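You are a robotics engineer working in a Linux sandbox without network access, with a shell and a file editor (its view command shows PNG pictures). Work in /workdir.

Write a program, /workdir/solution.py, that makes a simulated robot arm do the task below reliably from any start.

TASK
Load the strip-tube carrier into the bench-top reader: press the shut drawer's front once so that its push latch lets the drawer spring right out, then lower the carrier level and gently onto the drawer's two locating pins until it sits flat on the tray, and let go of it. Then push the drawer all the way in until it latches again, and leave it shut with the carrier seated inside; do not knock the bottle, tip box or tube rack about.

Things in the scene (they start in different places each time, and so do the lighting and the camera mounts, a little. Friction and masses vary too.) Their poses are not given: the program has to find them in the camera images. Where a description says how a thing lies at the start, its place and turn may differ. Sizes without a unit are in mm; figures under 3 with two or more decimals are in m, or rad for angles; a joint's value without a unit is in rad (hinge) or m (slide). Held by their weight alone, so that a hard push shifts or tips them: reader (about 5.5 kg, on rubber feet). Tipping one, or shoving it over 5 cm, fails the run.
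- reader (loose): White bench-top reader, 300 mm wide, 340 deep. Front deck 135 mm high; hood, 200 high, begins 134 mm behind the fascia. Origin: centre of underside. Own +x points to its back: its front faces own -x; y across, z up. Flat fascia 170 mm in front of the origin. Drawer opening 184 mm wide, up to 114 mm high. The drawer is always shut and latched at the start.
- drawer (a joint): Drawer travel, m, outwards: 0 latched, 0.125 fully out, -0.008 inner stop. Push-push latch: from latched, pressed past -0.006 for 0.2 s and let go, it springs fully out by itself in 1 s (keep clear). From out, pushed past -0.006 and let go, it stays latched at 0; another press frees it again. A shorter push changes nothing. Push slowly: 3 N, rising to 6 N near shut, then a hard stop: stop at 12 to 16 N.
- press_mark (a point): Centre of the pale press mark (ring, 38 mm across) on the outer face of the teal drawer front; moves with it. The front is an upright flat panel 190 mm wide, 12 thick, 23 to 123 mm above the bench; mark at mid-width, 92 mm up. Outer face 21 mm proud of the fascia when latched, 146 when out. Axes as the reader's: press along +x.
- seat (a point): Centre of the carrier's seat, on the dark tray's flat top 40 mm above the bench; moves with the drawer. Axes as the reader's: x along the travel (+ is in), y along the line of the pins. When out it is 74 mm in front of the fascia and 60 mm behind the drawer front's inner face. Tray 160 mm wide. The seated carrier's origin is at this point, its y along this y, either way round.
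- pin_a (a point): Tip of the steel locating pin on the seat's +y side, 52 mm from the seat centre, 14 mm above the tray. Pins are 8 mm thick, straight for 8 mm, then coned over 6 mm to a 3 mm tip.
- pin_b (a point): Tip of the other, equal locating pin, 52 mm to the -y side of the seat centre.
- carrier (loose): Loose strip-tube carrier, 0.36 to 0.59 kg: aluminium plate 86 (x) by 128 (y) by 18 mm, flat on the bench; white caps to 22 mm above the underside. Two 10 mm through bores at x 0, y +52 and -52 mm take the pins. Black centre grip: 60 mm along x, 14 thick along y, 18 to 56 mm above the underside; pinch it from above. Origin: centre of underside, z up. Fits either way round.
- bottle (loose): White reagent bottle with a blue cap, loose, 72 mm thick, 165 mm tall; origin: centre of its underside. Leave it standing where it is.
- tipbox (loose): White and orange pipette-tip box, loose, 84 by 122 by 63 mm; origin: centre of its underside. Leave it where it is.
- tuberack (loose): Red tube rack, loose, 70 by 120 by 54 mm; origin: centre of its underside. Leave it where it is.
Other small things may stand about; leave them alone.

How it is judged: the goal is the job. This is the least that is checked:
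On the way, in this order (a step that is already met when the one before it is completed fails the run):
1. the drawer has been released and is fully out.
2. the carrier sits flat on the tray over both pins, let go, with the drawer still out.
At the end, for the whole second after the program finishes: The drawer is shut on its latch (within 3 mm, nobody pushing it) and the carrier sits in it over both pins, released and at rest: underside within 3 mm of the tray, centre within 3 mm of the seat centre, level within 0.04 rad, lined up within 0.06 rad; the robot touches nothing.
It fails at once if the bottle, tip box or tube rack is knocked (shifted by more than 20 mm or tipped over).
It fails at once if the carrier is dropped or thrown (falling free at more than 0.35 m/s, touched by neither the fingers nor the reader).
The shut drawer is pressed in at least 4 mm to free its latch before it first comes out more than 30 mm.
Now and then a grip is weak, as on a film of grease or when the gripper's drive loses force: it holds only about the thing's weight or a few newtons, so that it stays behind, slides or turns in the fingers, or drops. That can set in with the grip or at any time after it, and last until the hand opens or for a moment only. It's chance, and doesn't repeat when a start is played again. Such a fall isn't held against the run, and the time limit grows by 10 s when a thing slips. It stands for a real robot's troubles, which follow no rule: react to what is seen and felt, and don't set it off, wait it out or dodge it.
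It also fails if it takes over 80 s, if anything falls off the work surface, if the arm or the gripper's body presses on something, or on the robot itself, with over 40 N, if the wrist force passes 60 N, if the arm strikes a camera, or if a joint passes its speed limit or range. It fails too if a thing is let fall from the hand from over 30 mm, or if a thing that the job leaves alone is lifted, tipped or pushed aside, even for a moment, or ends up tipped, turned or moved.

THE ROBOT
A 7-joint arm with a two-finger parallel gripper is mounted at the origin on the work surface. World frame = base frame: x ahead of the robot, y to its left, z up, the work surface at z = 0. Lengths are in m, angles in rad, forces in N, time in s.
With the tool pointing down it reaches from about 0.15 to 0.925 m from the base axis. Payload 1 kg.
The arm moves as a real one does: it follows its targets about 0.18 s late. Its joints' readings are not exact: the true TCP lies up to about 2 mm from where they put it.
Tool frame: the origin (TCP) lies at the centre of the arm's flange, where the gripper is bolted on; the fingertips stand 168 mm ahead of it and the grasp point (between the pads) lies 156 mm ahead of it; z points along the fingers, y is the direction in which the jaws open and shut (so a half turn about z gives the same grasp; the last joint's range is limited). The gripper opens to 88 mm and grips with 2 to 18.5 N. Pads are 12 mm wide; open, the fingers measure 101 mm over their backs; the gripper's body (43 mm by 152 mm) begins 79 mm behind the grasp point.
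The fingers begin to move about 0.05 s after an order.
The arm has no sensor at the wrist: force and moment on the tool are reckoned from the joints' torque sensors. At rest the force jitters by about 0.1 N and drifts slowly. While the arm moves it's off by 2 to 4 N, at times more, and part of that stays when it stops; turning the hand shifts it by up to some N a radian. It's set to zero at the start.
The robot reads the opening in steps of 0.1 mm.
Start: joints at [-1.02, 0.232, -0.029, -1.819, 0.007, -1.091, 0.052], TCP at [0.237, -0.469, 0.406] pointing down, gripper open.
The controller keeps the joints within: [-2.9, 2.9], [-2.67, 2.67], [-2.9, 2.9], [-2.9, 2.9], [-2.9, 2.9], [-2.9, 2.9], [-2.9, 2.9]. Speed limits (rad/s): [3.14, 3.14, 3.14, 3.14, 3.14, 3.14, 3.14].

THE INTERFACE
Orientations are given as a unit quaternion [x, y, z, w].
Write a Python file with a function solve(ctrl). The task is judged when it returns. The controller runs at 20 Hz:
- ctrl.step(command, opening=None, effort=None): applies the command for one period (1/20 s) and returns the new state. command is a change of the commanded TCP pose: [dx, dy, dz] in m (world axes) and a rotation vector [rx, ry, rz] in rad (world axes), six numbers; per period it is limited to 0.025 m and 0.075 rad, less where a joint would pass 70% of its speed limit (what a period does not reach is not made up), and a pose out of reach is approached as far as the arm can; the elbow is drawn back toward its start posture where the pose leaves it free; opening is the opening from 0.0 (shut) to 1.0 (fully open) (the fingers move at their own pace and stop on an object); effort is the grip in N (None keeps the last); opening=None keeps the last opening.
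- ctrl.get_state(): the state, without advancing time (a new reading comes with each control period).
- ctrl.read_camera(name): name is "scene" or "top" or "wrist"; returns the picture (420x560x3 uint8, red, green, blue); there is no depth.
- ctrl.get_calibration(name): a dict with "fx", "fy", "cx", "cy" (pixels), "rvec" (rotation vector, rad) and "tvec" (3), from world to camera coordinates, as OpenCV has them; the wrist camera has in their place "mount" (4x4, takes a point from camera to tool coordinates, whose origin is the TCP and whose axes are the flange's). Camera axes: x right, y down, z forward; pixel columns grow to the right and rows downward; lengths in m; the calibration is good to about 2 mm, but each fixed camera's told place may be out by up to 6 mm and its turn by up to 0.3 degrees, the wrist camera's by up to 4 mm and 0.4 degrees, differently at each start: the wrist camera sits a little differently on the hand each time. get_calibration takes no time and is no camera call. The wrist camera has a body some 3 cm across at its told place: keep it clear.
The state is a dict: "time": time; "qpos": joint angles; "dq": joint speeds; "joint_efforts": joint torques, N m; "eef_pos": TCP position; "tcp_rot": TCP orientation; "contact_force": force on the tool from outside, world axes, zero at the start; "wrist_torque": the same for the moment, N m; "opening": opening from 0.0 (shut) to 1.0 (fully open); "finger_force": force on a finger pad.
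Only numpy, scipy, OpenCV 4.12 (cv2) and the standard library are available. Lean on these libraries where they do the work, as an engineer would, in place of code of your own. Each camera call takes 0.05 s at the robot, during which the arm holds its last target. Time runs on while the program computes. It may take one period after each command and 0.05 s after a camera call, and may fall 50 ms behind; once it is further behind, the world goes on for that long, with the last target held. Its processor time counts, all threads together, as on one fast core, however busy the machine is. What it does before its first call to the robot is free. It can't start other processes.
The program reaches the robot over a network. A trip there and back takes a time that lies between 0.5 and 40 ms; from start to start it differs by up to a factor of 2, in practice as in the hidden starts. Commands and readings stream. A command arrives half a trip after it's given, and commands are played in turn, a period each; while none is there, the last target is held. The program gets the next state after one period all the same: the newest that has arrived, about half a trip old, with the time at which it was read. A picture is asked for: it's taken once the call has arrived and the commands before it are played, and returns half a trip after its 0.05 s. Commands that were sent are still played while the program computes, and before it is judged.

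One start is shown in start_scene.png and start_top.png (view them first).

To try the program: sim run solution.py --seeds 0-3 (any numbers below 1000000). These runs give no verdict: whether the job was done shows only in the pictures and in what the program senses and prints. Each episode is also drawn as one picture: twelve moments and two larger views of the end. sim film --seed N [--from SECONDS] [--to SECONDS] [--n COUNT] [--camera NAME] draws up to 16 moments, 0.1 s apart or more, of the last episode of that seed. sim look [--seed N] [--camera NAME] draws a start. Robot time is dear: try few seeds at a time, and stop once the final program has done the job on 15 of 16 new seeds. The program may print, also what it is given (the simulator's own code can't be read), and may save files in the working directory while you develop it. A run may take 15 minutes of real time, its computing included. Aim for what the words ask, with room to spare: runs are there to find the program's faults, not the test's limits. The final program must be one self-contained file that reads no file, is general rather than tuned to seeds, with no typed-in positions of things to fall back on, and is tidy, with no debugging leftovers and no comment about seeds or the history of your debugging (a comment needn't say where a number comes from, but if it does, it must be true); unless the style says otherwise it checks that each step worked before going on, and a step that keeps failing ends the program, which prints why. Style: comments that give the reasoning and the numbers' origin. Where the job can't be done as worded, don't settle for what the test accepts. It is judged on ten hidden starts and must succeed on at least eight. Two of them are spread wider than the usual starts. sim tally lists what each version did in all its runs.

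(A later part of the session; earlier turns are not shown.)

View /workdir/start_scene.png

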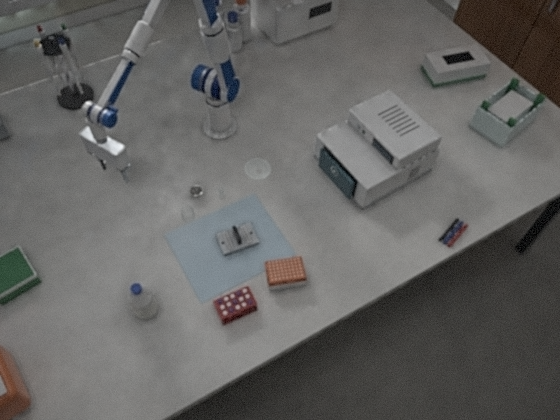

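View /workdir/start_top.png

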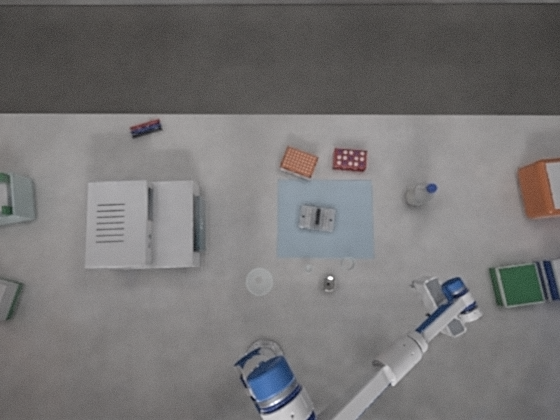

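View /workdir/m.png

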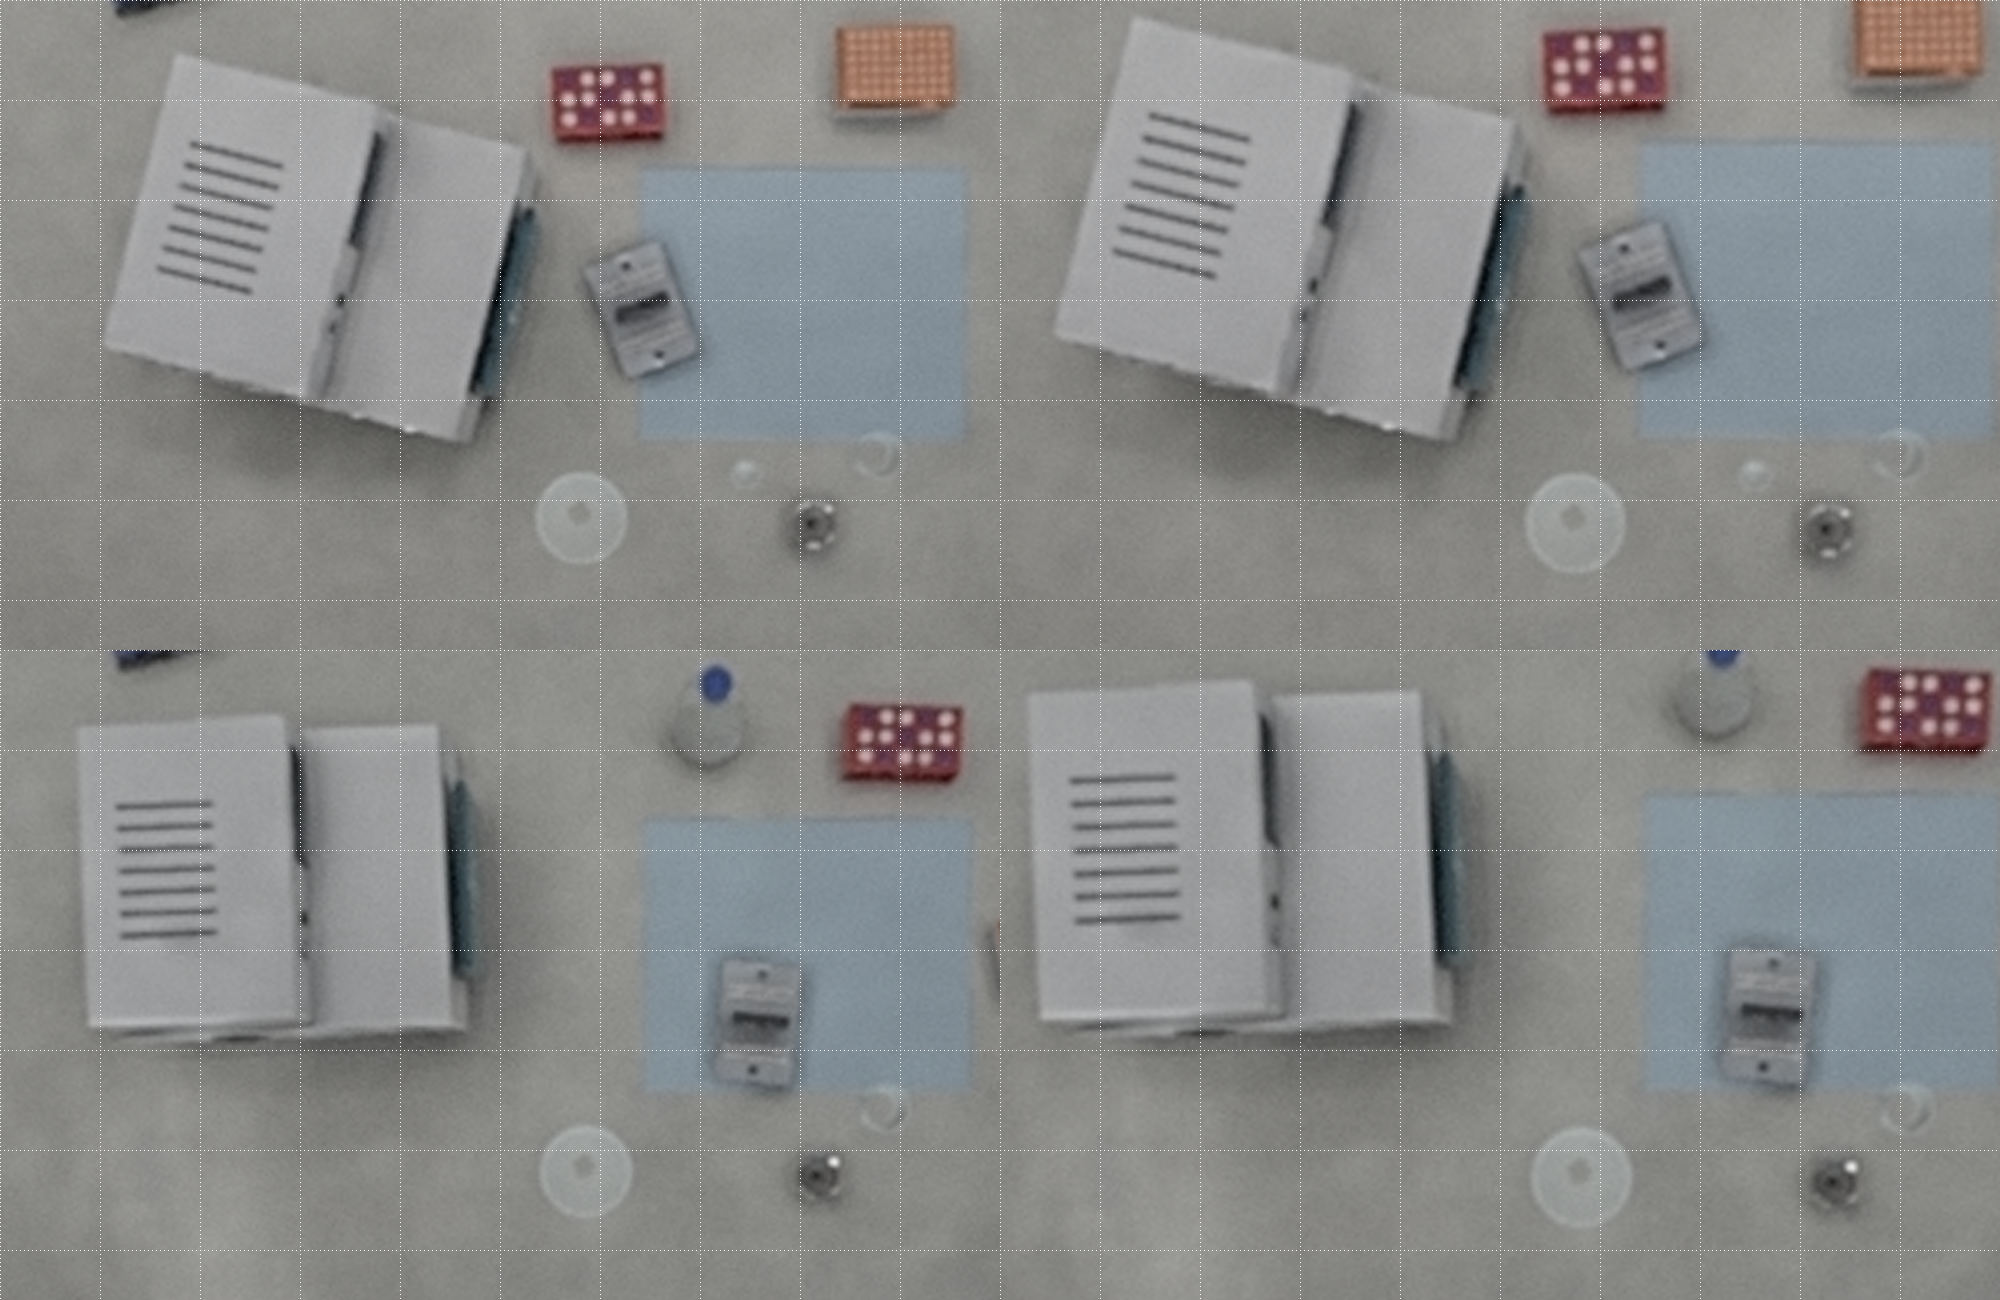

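```bash
cd /workdir; cat > p1.py <<'E'
import numpy as np, pickle
from scipy.spatial.transform import Rotation as Rot
def down(yaw,tilt=0): return Rot.from_euler('z',yaw)*Rot.from_euler('y',tilt)*Rot.from_euler('x',np.pi)
def solve(ctrl):
    np.set_printoptions(precision=4,suppress=True,linewidth=200)
    s=ctrl.get_state(); C={'p':s['eef_pos'].copy(),'R':Rot.from_quat(s['tcp_rot'])}
    log=[];shots=[]
    def step(p,R,**k):
        s=ctrl.step(np.r_[p-C['p'],(R*C['R'].inv()).as_rotvec()],**k);C['p']=p;C['R']=R;log.append((p,s));return s
    def hold(n,**k):
        for _ in range(n): s=step(C['p'],C['R'],**k)
        return s
    T=np.array([0,0,.168])
    def move(tip,R,v=.25,w=1.,n_=10):
        t0=C['p']+C['R'].apply(T);R0=C['R'];rv=(R*R0.inv()).as_rotvec()
        n=int(max(np.linalg.norm(tip-t0)/v,np.linalg.norm(rv)/w,.25)*1.57*20)
        for i in range(1,n+1):
            a=.5-.5*np.cos(np.pi*i/n);Ri=Rot.from_rotvec(rv*a)*R0;step(t0+(tip-t0)*a-Ri.apply(T),Ri)
        if n_:
            s=hold(n_);print('t%.2f err'%s['time'],(s['eef_pos']-C['p'])*1e3,(Rot.from_quat(s['tcp_rot'])*R.inv()).as_rotvec(),'F',s['contact_force'],'q',s['qpos'].round(2))
    def shot(n): shots.append((n,ctrl.read_camera('wrist'),ctrl.get_state(),ctrl.read_camera('top'),ctrl.read_camera('scene')))
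    F=np.array([.572,.134,0]);ry=np.radians(92.6);ex=np.array([np.cos(ry),np.sin(ry),0]);Z=np.array([0,0,1.])
    c=np.array([.434,-.17,0]);cy=np.radians(83.4-180)
    move(c+.2*Z,down(cy));shot('c200')
    move(c+.08*Z,down(cy));shot('c80')
    move(c+.2*Z,down(cy),n_=0)
    move(F-.04*ex+.17*Z,down(ry-np.pi));shot('f170')
    hold(1,opening=0.,effort=18.5)
    Rp=down(ry-np.pi,.26)
    move(F-.03*ex+.09*Z,Rp);hold(10);shot('fpre')
    f0=hold(1)['contact_force']
    for i in range(120):
        s=step(C['p']+ex*.0006,Rp);f=-(s['contact_force']-f0)@ex
        if i%4==0 or f>2.5:print(i,'cmd %.1f act %.1f f %.2f'%((C['p']+Rp.apply(T)-F)@ex*1e3,(s['eef_pos']+Rot.from_quat(s['tcp_rot']).apply(T)-F)@ex*1e3,f))
        if f>10:break
    for i in range(8):
        s=hold(1);print('hold act %.1f f %.2f'%((s['eef_pos']+Rot.from_quat(s['tcp_rot']).apply(T)-F)@ex*1e3,-(s['contact_force']-f0)@ex))
    shot('pressed')
    move(F-.1*ex+.17*Z,Rp,v=.45,n_=0);hold(1,opening=1.)
    S=F-.053*ex
    move(S+.2*Z,down(ry-np.pi));shot('s200')
    move(S+.1*Z,down(ry-np.pi));shot('s100')
    move(S+.2*Z,down(ry-np.pi),n_=0)
    move(c+.2*Z,down(cy),n_=0);hold(1,opening=.5)
    move(c+.03*Z,down(cy),v=.15);shot('c30')
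    for i in range(16):
        s=hold(1,opening=0.,effort=18.5);print(s['opening'],s['finger_force'],s['contact_force'])
    shot('grip')
    move(c+.05*Z,down(cy),v=.05);shot('lift')
    move(c+.03*Z,down(cy),v=.05);hold(10,opening=.5)
    pickle.dump(dict(log=log,shots=shots,cal={n:ctrl.get_calibration(n) for n in('scene','top','wrist')}),open('/workdir/d/p1.pkl','wb'))
E
sim run p1.py --seeds 3; python3 -c "
import pickle,cv2,numpy as np
D=pickle.load(open('d/p1.pkl','rb'));im=[s[1] for s in D['shots']]+[D['shots'][5][3],D['shots'][5][4]]
cv2.imwrite('m.png',np.vstack([np.hstack(im[r*3:r*3+3]) for r in range(4)])[...,::-1])"
```

View /workdir/m.png

```text
seed 3: ran (26.14 s)
  peaks (forces smoothed over 0.04 s; joint_speed as a share of its limit): {'wrist_N': 10.84, 'joint_speed': 0.33}
  printed:
    t2.75 err [-0.1133 -0.2827  0.7394] [-0.0017  0.0004 -0.0007] F [-0.5449 -2.1815 -2.6422] q [-0.38  0.15  0.08 -2.01 -0.02 -0.98  1.4 ]
    t4.17 err [ 0.145  -0.2185  1.2619] [-0.002  -0.0006  0.0001] F [ 0.113  -0.4661 -0.9935] q [-0.33  0.33  0.03 -2.12 -0.02 -0.69  1.4 ]
    t7.45 err [-0.0419 -0.3497  0.7943] [-0.0017 -0.     -0.0003] F [-0.2599 -2.5509 -1.8025] q [ 0.12  0.38  0.12 -1.78 -0.05 -0.99  1.79]
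    t8.67 err [0.3414 0.4054 1.5136] [-0.0013 -0.0012  0.001 ] F [ 0.0916 -0.6312 -2.4669] q [-0.04  0.47  0.19 -1.85  0.24 -0.82  1.49]
    0 cmd -29.4 act -30.4 f -0.14
    4 cmd -27.0 act -29.4 f -0.18
    8 cmd -24.6 act -27.1 f 0.40
    12 cmd -22.2 act -24.7 f -0.24
    16 cmd -19.8 act -22.3 f 1.64
    20 cmd -17.4 act -19.9 f 0.51
    24 cmd -15.0 act -17.6 f 0.53
    28 cmd -12.6 act -15.2 f 0.79
    32 cmd -10.2 act -12.7 f 1.28
    36 cmd -7.8 act -10.3 f 1.18
    40 cmd -5.4 act -7.9 f 0.53
    44 cmd -3.0 act -6.0 f 1.49
    47 cmd -1.2 act -5.7 f 3.69
    48 cmd -0.6 act -5.7 f 4.31
    49 cmd -0.0 act -5.5 f 4.94
    50 cmd 0.6 act -5.2 f 4.88
    51 cmd 1.2 act -4.5 f 5.47
    52 cmd 1.8 act -3.5 f 5.03
    53 cmd 2.4 act -2.5 f 5.61
    54 cmd 3.0 act -1.4 f 4.73
    55 cmd 3.6 act -0.5 f 5.38
    56 cmd 4.2 act 0.4 f 5.83
    57 cmd 4.8 act 1.3 f 5.68
    58 cmd 5.4 act 2.1 f 5.80
    59 cmd 6.0 act 2.8 f 7.72
    60 cmd 6.6 act 2.8 f 7.93
    61 cmd 7.2 act 2.8 f 8.24
    62 cmd 7.8 act 2.9 f 8.50
    63 cmd 8.4 act 2.9 f 8.76
    64 cmd 9.0 act 2.9 f 9.63
    65 cmd 9.6 act 3.0 f 10.22
    hold act 3.0 f 10.78
    hold act 2.9 f 10.94
    hold act 3.0 f 10.89
    hold act 3.0 f 10.92
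    hold act 3.0 f 11.00
    hold act 3.0 f 10.94
    hold act 3.0 f 10.89
    hold act 3.0 f 10.78
    t14.67 err [ 0.1308 -0.3386  0.0878] [-0.0004  0.001  -0.0001] F [-1.7661 -0.1254 -2.8198] q [ 0.16  0.35  0.04 -1.74 -0.02 -1.05  1.73]
    t15.94 err [ 0.1929 -0.1483  1.5014] [-0.0016 -0.0012  0.0001] F [ 1.8703 -1.6452  0.1332] q [ 0.18  0.47  0.02 -1.83 -0.02 -0.84  1.73]
    t20.82 err [ 0.0804 -0.1927  0.9181] [-0.0016 -0.0001  0.0002] F [ 0.1204 -1.2285 -2.0979] q [-0.24  0.44 -0.08 -2.12  0.06 -0.58  1.32]
    0.4995801180208806 0.0 [ 0.5632 -0.9941 -2.0608]
    0.4648660916931457 0.0 [ 0.4134 -1.1769 -2.1542]
    0.38487290059010437 0.0 [ 0.3805 -1.0439 -1.9825]
    0.2867680435769405 0.0 [ 0.3855 -1.0329 -1.8913]
    0.18413527008624603 0.0 [ 0.2027 -1.2583 -1.7088]
    0.15696777122106217 18.39885413646698 [ 0.0776 -1.1573  0.5413]
    0.15696777122106217 18.398849666118622 [-0.6811 -0.5848  2.7215]
    0.15696777122106217 18.399510383605957 [-1.1    -0.4278  3.9351]
    0.15696777122106217 18.399663269519806 [-1.6739 -0.0707  5.3639]
    0.15696777122106217 18.40407282114029 [-1.5189 -0.165   5.3966]
    0.15696777122106217 18.40467095375061 [-2.0609  0.1066  6.424 ]
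    0.15696777122106217 18.40582698583603 [-1.7259 -0.3913  5.2156]
    0.15696777122106217 18.405617773532867 [-1.882  -0.3294  5.6302]
    0.15696777122106217 18.406341075897217 [-1.8138 -0.3108  5.5073]
    0.15696777122106217 18.40610146522522 [-1.7554 -0.3398  5.5502]
    0.15696777122106217 18.406437635421753 [-1.7473 -0.3212  5.5813]
    t23.07 err [-0.174  -0.2602  0.6382] [-0.002   0.0007 -0.0003] F [ 1.6966 -0.8799 -7.5153] q [-0.25  0.4  -0.07 -2.12  0.05 -0.62  1.34]
    t24.33 err [ 0.0706 -0.1533  0.8347] [-0.0015  0.0001  0.0004] F [-0.3052 -0.5463 -6.3673] q [-0.26  0.44 -0.06 -2.13  0.05 -0.57  1.34]
seed 3 drawn, picture: /workdir/pics/film_15_3.png
1 run
```

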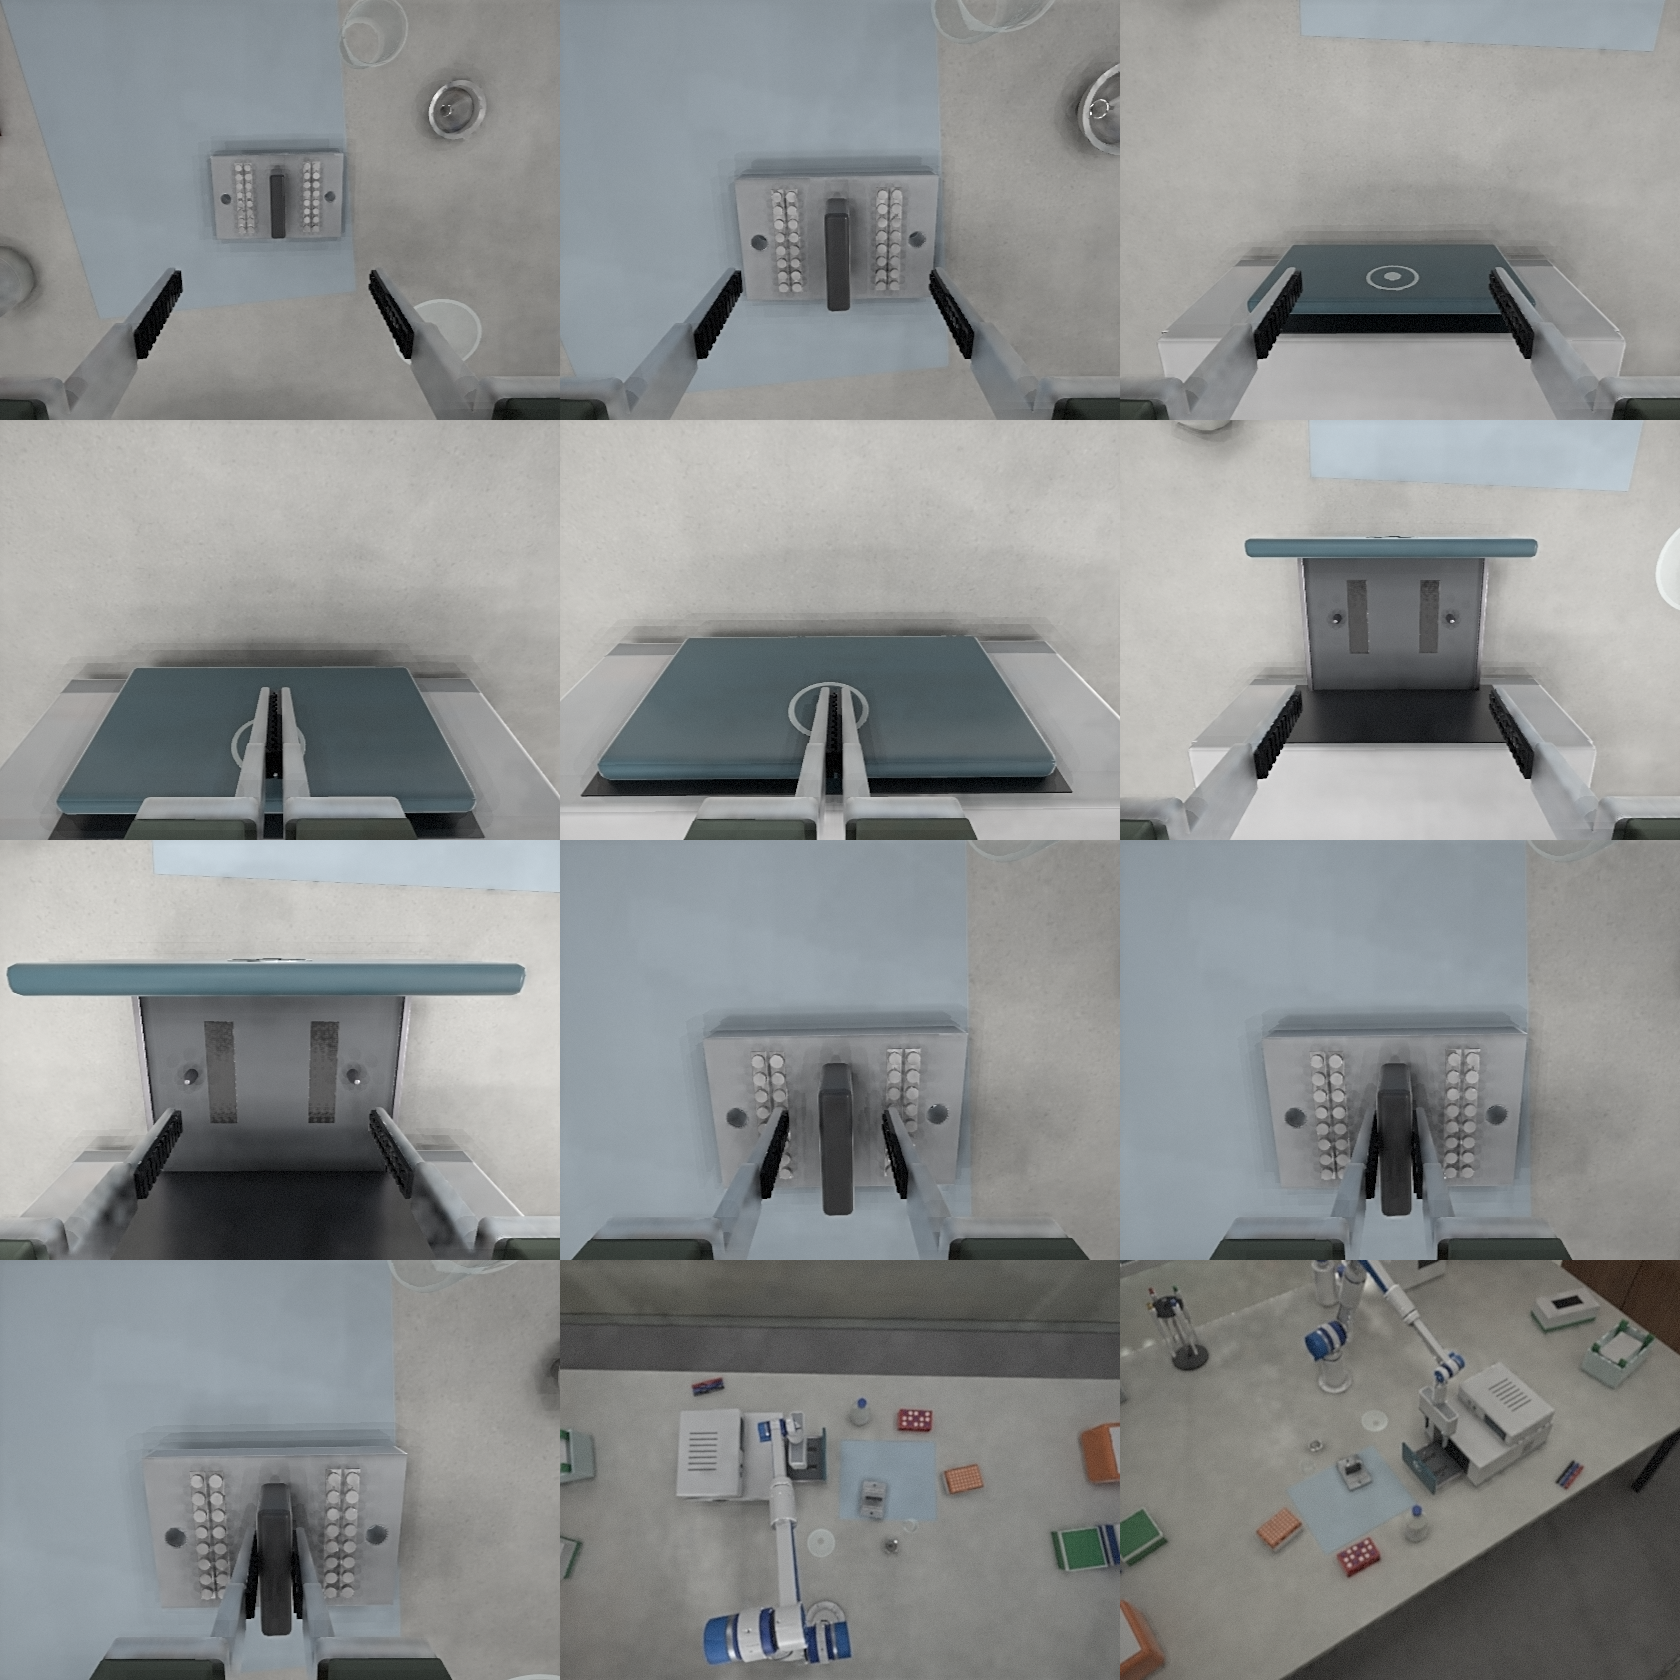

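```bash
cd /workdir; python3 -c "
import pickle,cv2,numpy as np
D=pickle.load(open('d/p1.pkl','rb'));S={s[0]:s[1] for s in D['shots']}
z=lambda a:cv2.resize(a,None,fx=5,fy=5,interpolation=cv2.INTER_CUBIC)
cv2.imwrite('m.png',np.vstack([z(S['s100'][150:340,115:435]),z(S['lift'][170:380,115:435])])[...,::-1])"
```

View /workdir/m.png

View /workdir/pics/film_15_3.png

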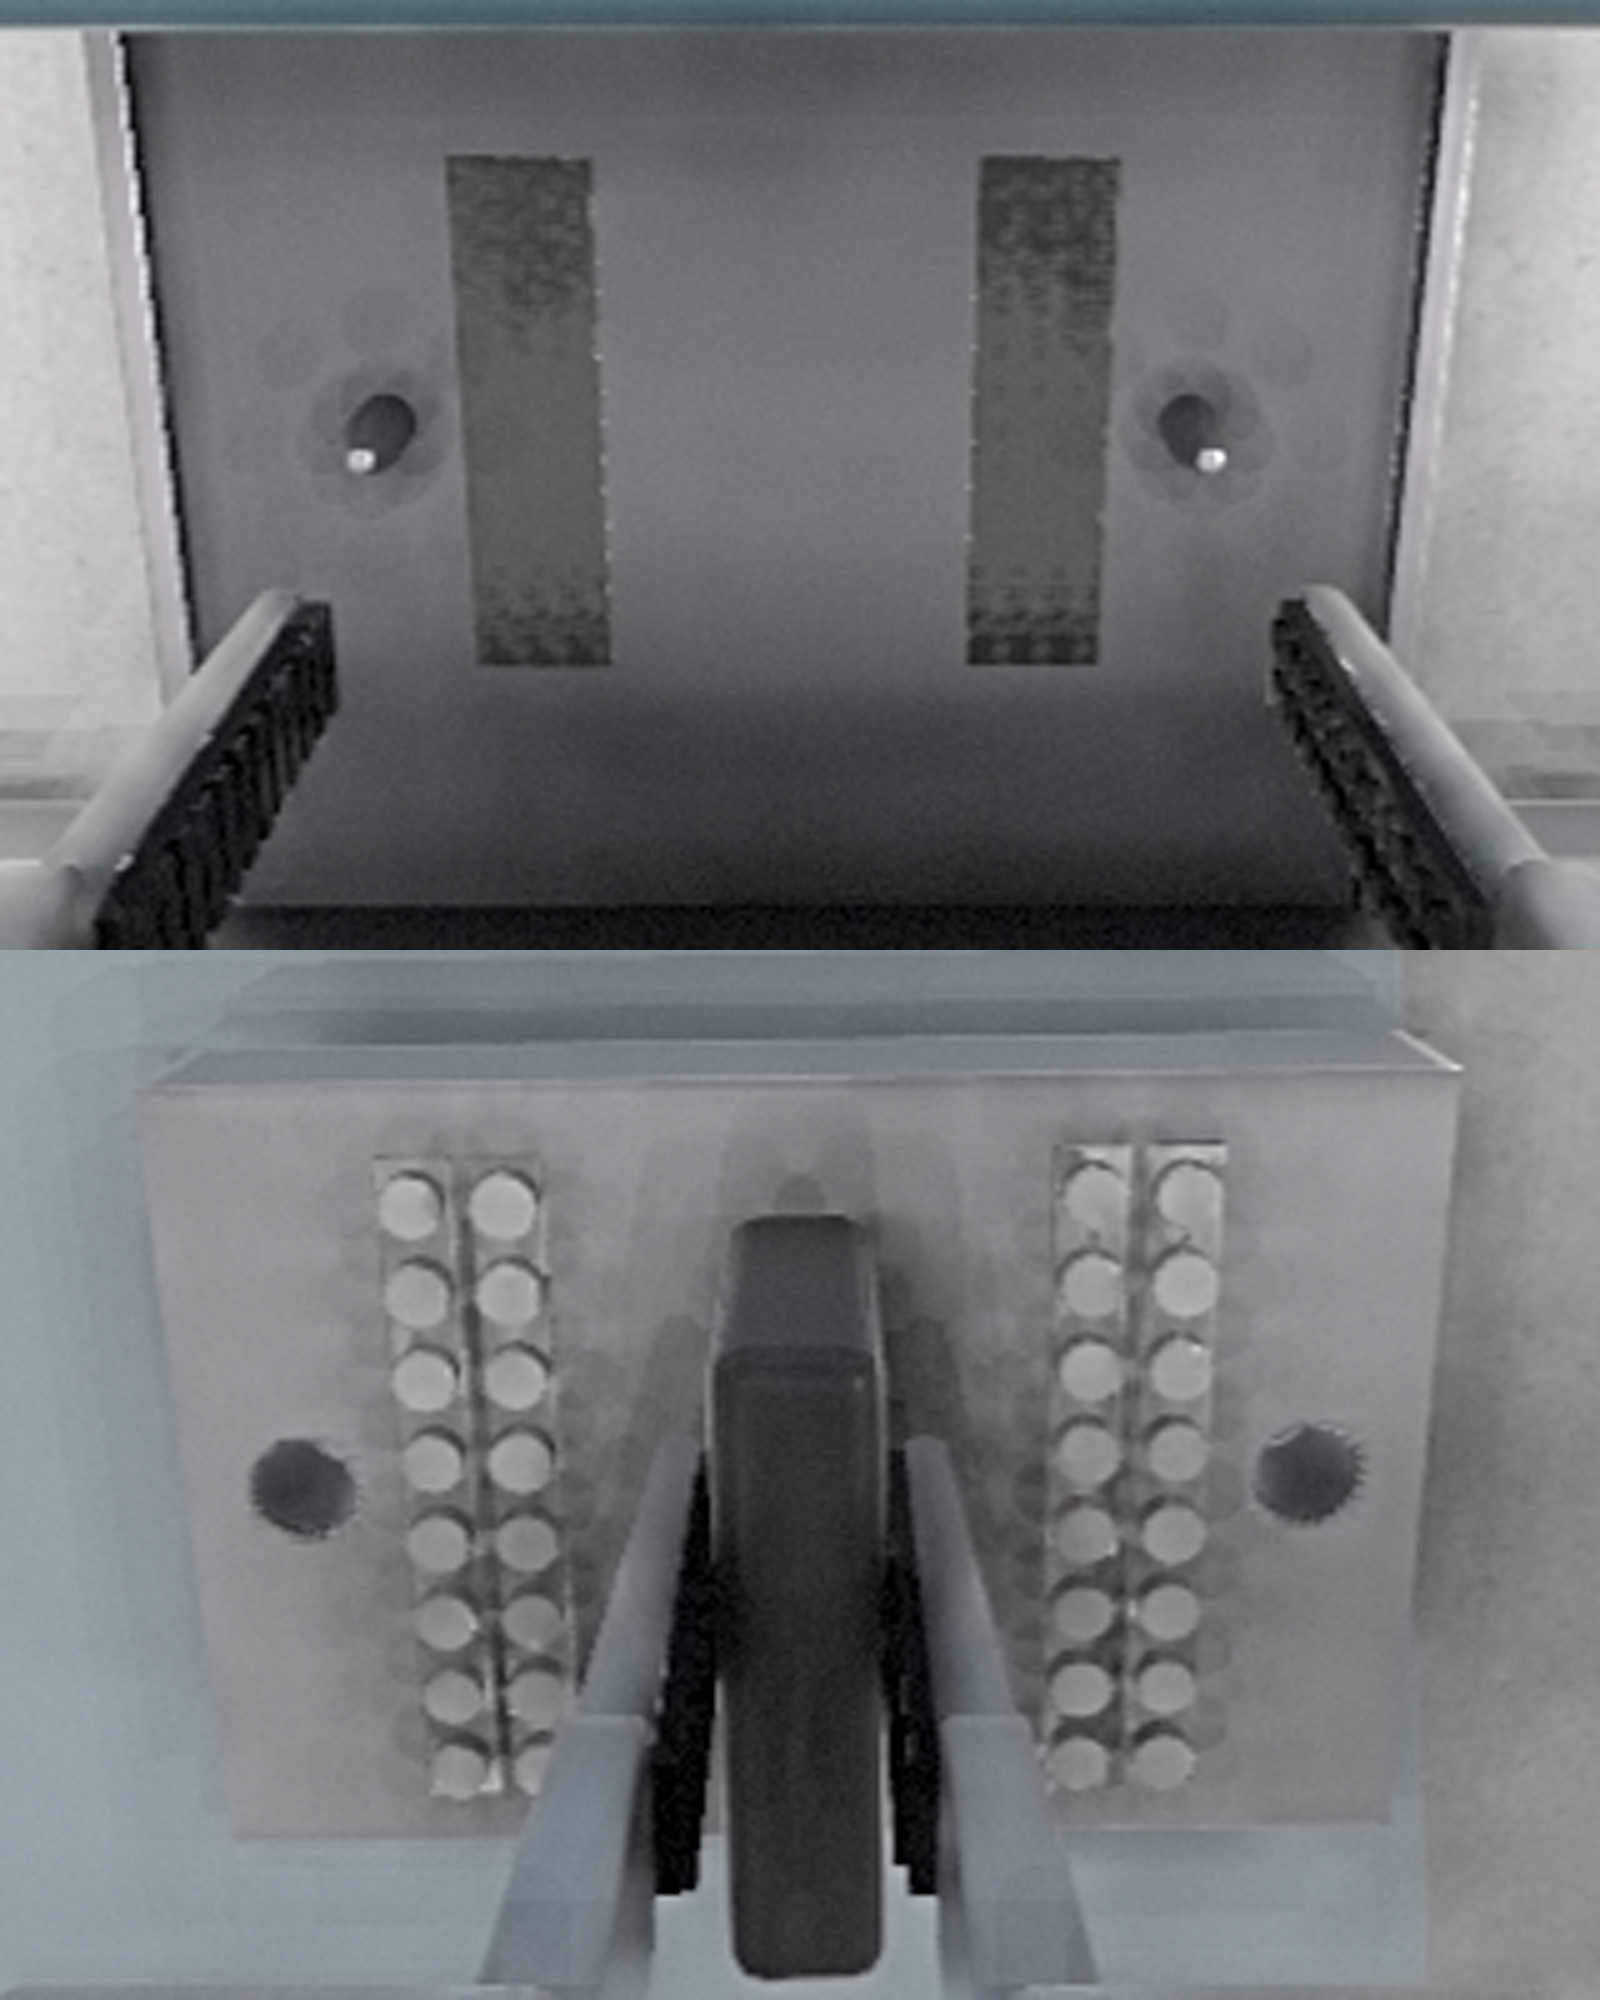

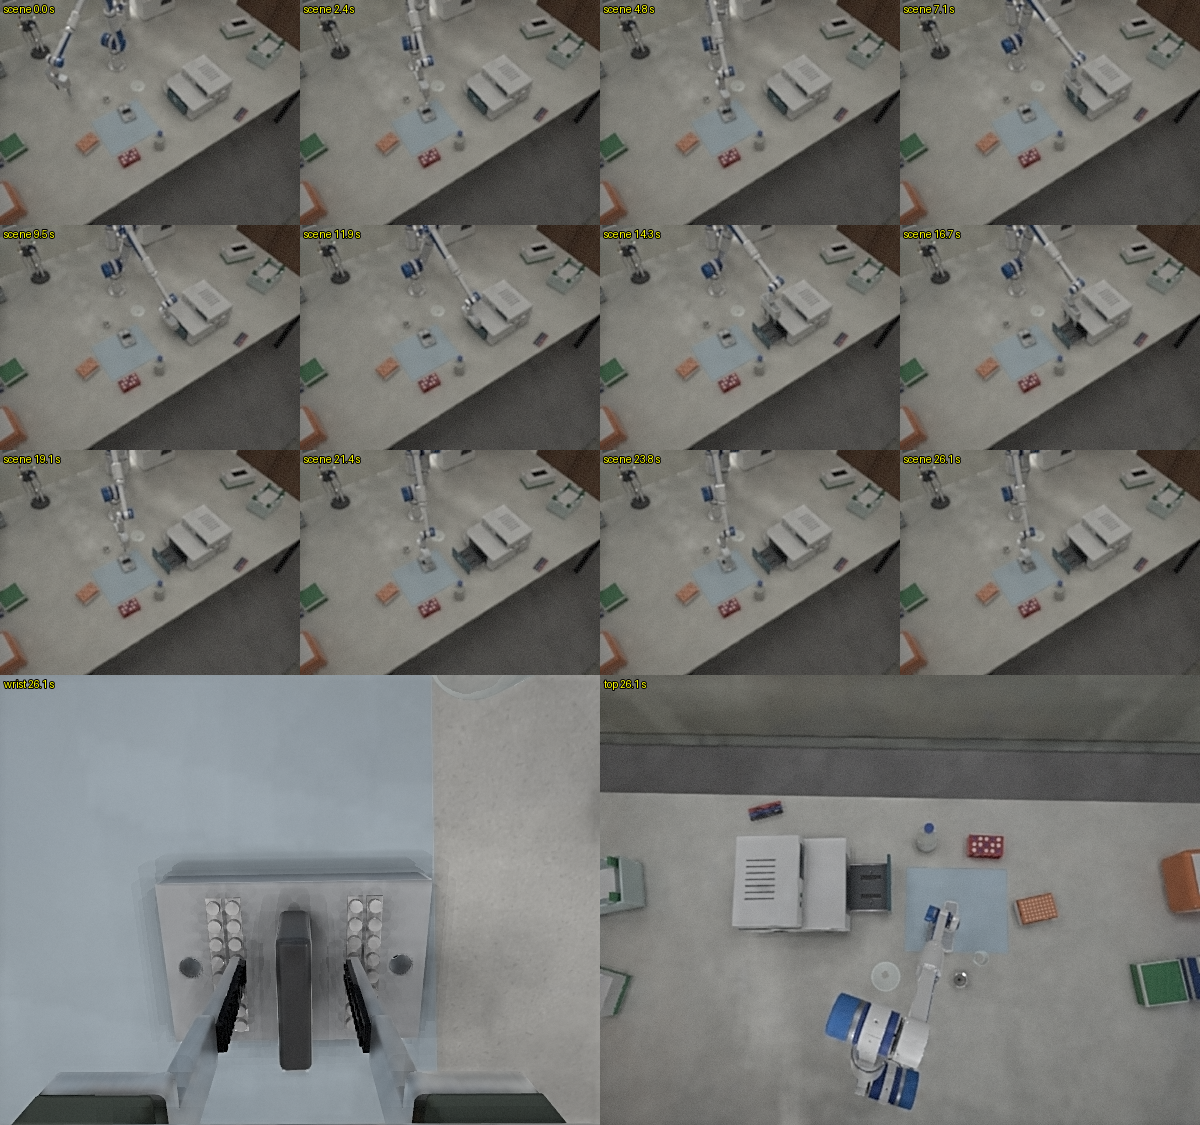

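```bash
cd /workdir; cat > a1.py <<'E'
import pickle,cv2,numpy as np
np.set_printoptions(precision=2,suppress=True,linewidth=200)
def teal(im):
    f=cv2.GaussianBlur(im.astype('f4'),(0,0),1)+8
    l=np.log(f); g=l[...,1]-l[...,0]; b=l[...,2]-l[...,1]
    print(np.median(g).round(3),np.median(b).round(3),end=' | ')
    return g-np.median(g),b-np.median(b)
T=[]
for s in range(12):
    D=pickle.load(open(f'd/s{s}.pkl','rb'))
    r=[]
    for n,sl in(('top',np.s_[110:310,130:430]),('scene',np.s_[110:310,130:430])):
        g,b=teal(np.mean(D['img'][n],0))
        r.append(cv2.applyColorMap(np.clip(g[sl]*640,0,255).astype('u1'),cv2.COLORMAP_JET))
    T.append(np.hstack(r))
    w=np.mean(D['img']['wrist'],0);teal(w)
    g=cv2.GaussianBlur(w.mean(2),(0,0),.8)
    m=cv2.morphologyEx((g<60).astype('u1'),cv2.MORPH_CLOSE,np.ones((5,5)))
    n,L,st,c=cv2.connectedComponentsWithStats(m)
    print([ (st[i].tolist(),c[i].round(1).tolist()) for i in range(1,n) if st[i,4]>500 and 250<c[i,1]<370], D['cal']['wrist']['mount'][:3,3]*1e3)
cv2.imwrite('m.png',np.vstack([np.hstack(T[r*3:r*3+3]) for r in range(4)]))
from scipy.spatial.transform import Rotation as Rot
D=pickle.load(open('d/p1.pkl','rb'));c=D['cal']['wrist']
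for nm in('c80','c200'):
    _,im,s,*_=[x for x in D['shots'] if x[0]==nm][0]
    g=np.log(im.mean(2).astype('f4')+8);k=1 if nm=='c80' else .66
    R=Rot.from_quat(s['tcp_rot']).as_matrix();o=s['eef_pos']+R@c['mount'][:3,3];R=R@c['mount'][:3,:3]
    d=cv2.GaussianBlur(g,(0,0),3*k)-cv2.GaussianBlur(g,(0,0),4.8*k)
    d=cv2.resize(d,None,fx=5,fy=5,interpolation=cv2.INTER_CUBIC)
    v,u=np.nonzero((d==cv2.dilate(d,np.ones((25,25))))&(d>.025));u=(u-2)/5;v=(v-2)/5
    r=np.c_[(u-c['cx'])/c['fx'],(v-c['cy'])/c['fy'],u*0+1]@R.T
    P=o+r*((.022-o[2])/r[:,2])[:,None]
    P=Rot.from_euler('z',-82.6,degrees=True).apply(P-[.434,-.17,0])*1e3
    P=P[(abs(P[:,0])<40)&(abs(P[:,1])<42)&(abs(P[:,1])>18)];print(P[np.lexsort((P[:,0],(P[:,1]/5).round()))][:,:2].T)
E
python3 a1.py
```

View /workdir/m.png

```text
-0.006 -0.021 | 0.002 -0.028 | -0.005 -0.023 | [([138, 275, 46, 89, 1551], [160.4, 320.6]), ([371, 274, 49, 89, 1435], [395.1, 319.3])] [76.06  3.19 20.55]
0.006 0.001 | -0.006 -0.009 | -0.004 0.009 | [([363, 273, 42, 88, 1272], [384.9, 318.1]), ([123, 274, 54, 88, 1760], [149.4, 319.7])] [76.06  3.19 20.56]
-0.0 0.017 | -0.017 -0.016 | -0.0 0.005 | [([138, 275, 47, 86, 1517], [160.1, 319.2]), ([368, 275, 44, 88, 1363], [390.9, 320.7])] [76.06  3.19 20.56]
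0.0 -0.023 | -0.011 -0.051 | -0.006 -0.022 | [([132, 271, 50, 88, 1699], [156.5, 316.3]), ([369, 271, 47, 88, 1524], [392.7, 315.9]), ([0, 311, 40, 57, 827], [18.7, 334.5])] [76.06  3.19 20.56]
-0.024 0.006 | -0.033 -0.013 | -0.023 0.01 | [([367, 265, 42, 83, 1232], [389.2, 307.1]), ([139, 266, 45, 83, 1426], [160.3, 308.0])] [76.06  3.19 20.56]
0.012 -0.007 | -0.007 -0.026 | -0.003 -0.016 | [([11, 244, 50, 60, 1748], [36.2, 273.3]), ([137, 262, 48, 83, 1584], [160.0, 305.6]), ([370, 262, 48, 84, 1469], [394.0, 306.6])] [76.06  3.19 20.56]
0.005 0.012 | -0.016 -0.018 | -0.006 0.003 | [([134, 273, 49, 90, 1703], [157.8, 319.2]), ([372, 272, 52, 90, 1649], [397.9, 320.6])] [76.06  3.19 20.56]
-0.005 -0.002 | -0.012 -0.03 | 0.007 -0.016 | [([130, 271, 51, 87, 1644], [154.0, 315.9]), ([367, 270, 43, 88, 1407], [389.1, 315.3])] [76.06  3.19 20.56]
0.004 -0.033 | 0.007 -0.047 | 0.002 -0.025 | [([129, 272, 51, 87, 1710], [153.4, 317.4]), ([366, 272, 44, 89, 1377], [388.0, 317.7])] [76.06  3.19 20.56]
-0.007 -0.039 | -0.014 -0.045 | -0.002 -0.031 | [([138, 271, 46, 87, 1270], [156.6, 320.9]), ([372, 271, 48, 87, 1500], [396.4, 315.9])] [76.06  3.19 20.56]
-0.013 -0.016 | -0.009 -0.03 | -0.01 -0.03 | [([362, 271, 44, 87, 1249], [383.3, 316.9]), ([131, 273, 48, 85, 1465], [153.5, 317.1])] [76.06  3.19 20.56]
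-0.001 -0.028 | -0.021 -0.03 | 0.0 -0.015 | [([139, 274, 48, 86, 1587], [162.5, 318.6]), ([369, 275, 46, 87, 1445], [392.2, 319.1])] [76.06  3.19 20.56]
[[-24.91 -15.64  -6.54   2.37  11.05  20.37  29.77  38.77 -25.54 -16.02  -7.06   1.84  11.51  20.11  29.21  38.65 -13.02 -37.11 -27.03 -18.05  -8.59   0.29   9.23  18.09  27.45  36.73 -37.73 -37.84
  -27.28 -17.9   -8.29  -0.24   9.26  17.98  27.19  36.31]
 [-37.09 -36.45 -36.29 -36.11 -35.78 -35.59 -35.39 -35.17 -28.3  -27.43 -27.28 -26.87 -26.73 -26.28 -26.37 -25.51  19.8   23.17  29.46  29.51  30.09  30.13  30.55  30.84  31.15  31.04  33.27  41.91
   38.6   38.65  38.84  39.71  39.49  39.6   40.    40.53]]
[[-25.12 -15.74  -6.81   1.85  10.64  22.49  31.59  39.53 -35.18 -25.23 -16.45  -7.12   1.34 -35.1   10.73  19.87  31.05  39.21 -36.59 -27.66 -18.11  -9.2   -0.16   9.03  17.94  26.77  36.59 -37.48
  -27.77 -18.41  -9.51  -0.47   8.92  17.83  26.45  36.26]
 [-37.49 -37.12 -36.73 -36.72 -36.51 -35.76 -35.54 -35.29 -31.9  -28.41 -27.56 -27.7  -27.62 -22.51 -26.95 -26.87 -26.21 -26.11  22.48  28.92  29.06  29.36  29.67  29.79  30.09  30.6   31.14  32.98
   38.18  37.8   38.17  39.14  38.94  39.32  39.68  40.09]]
```

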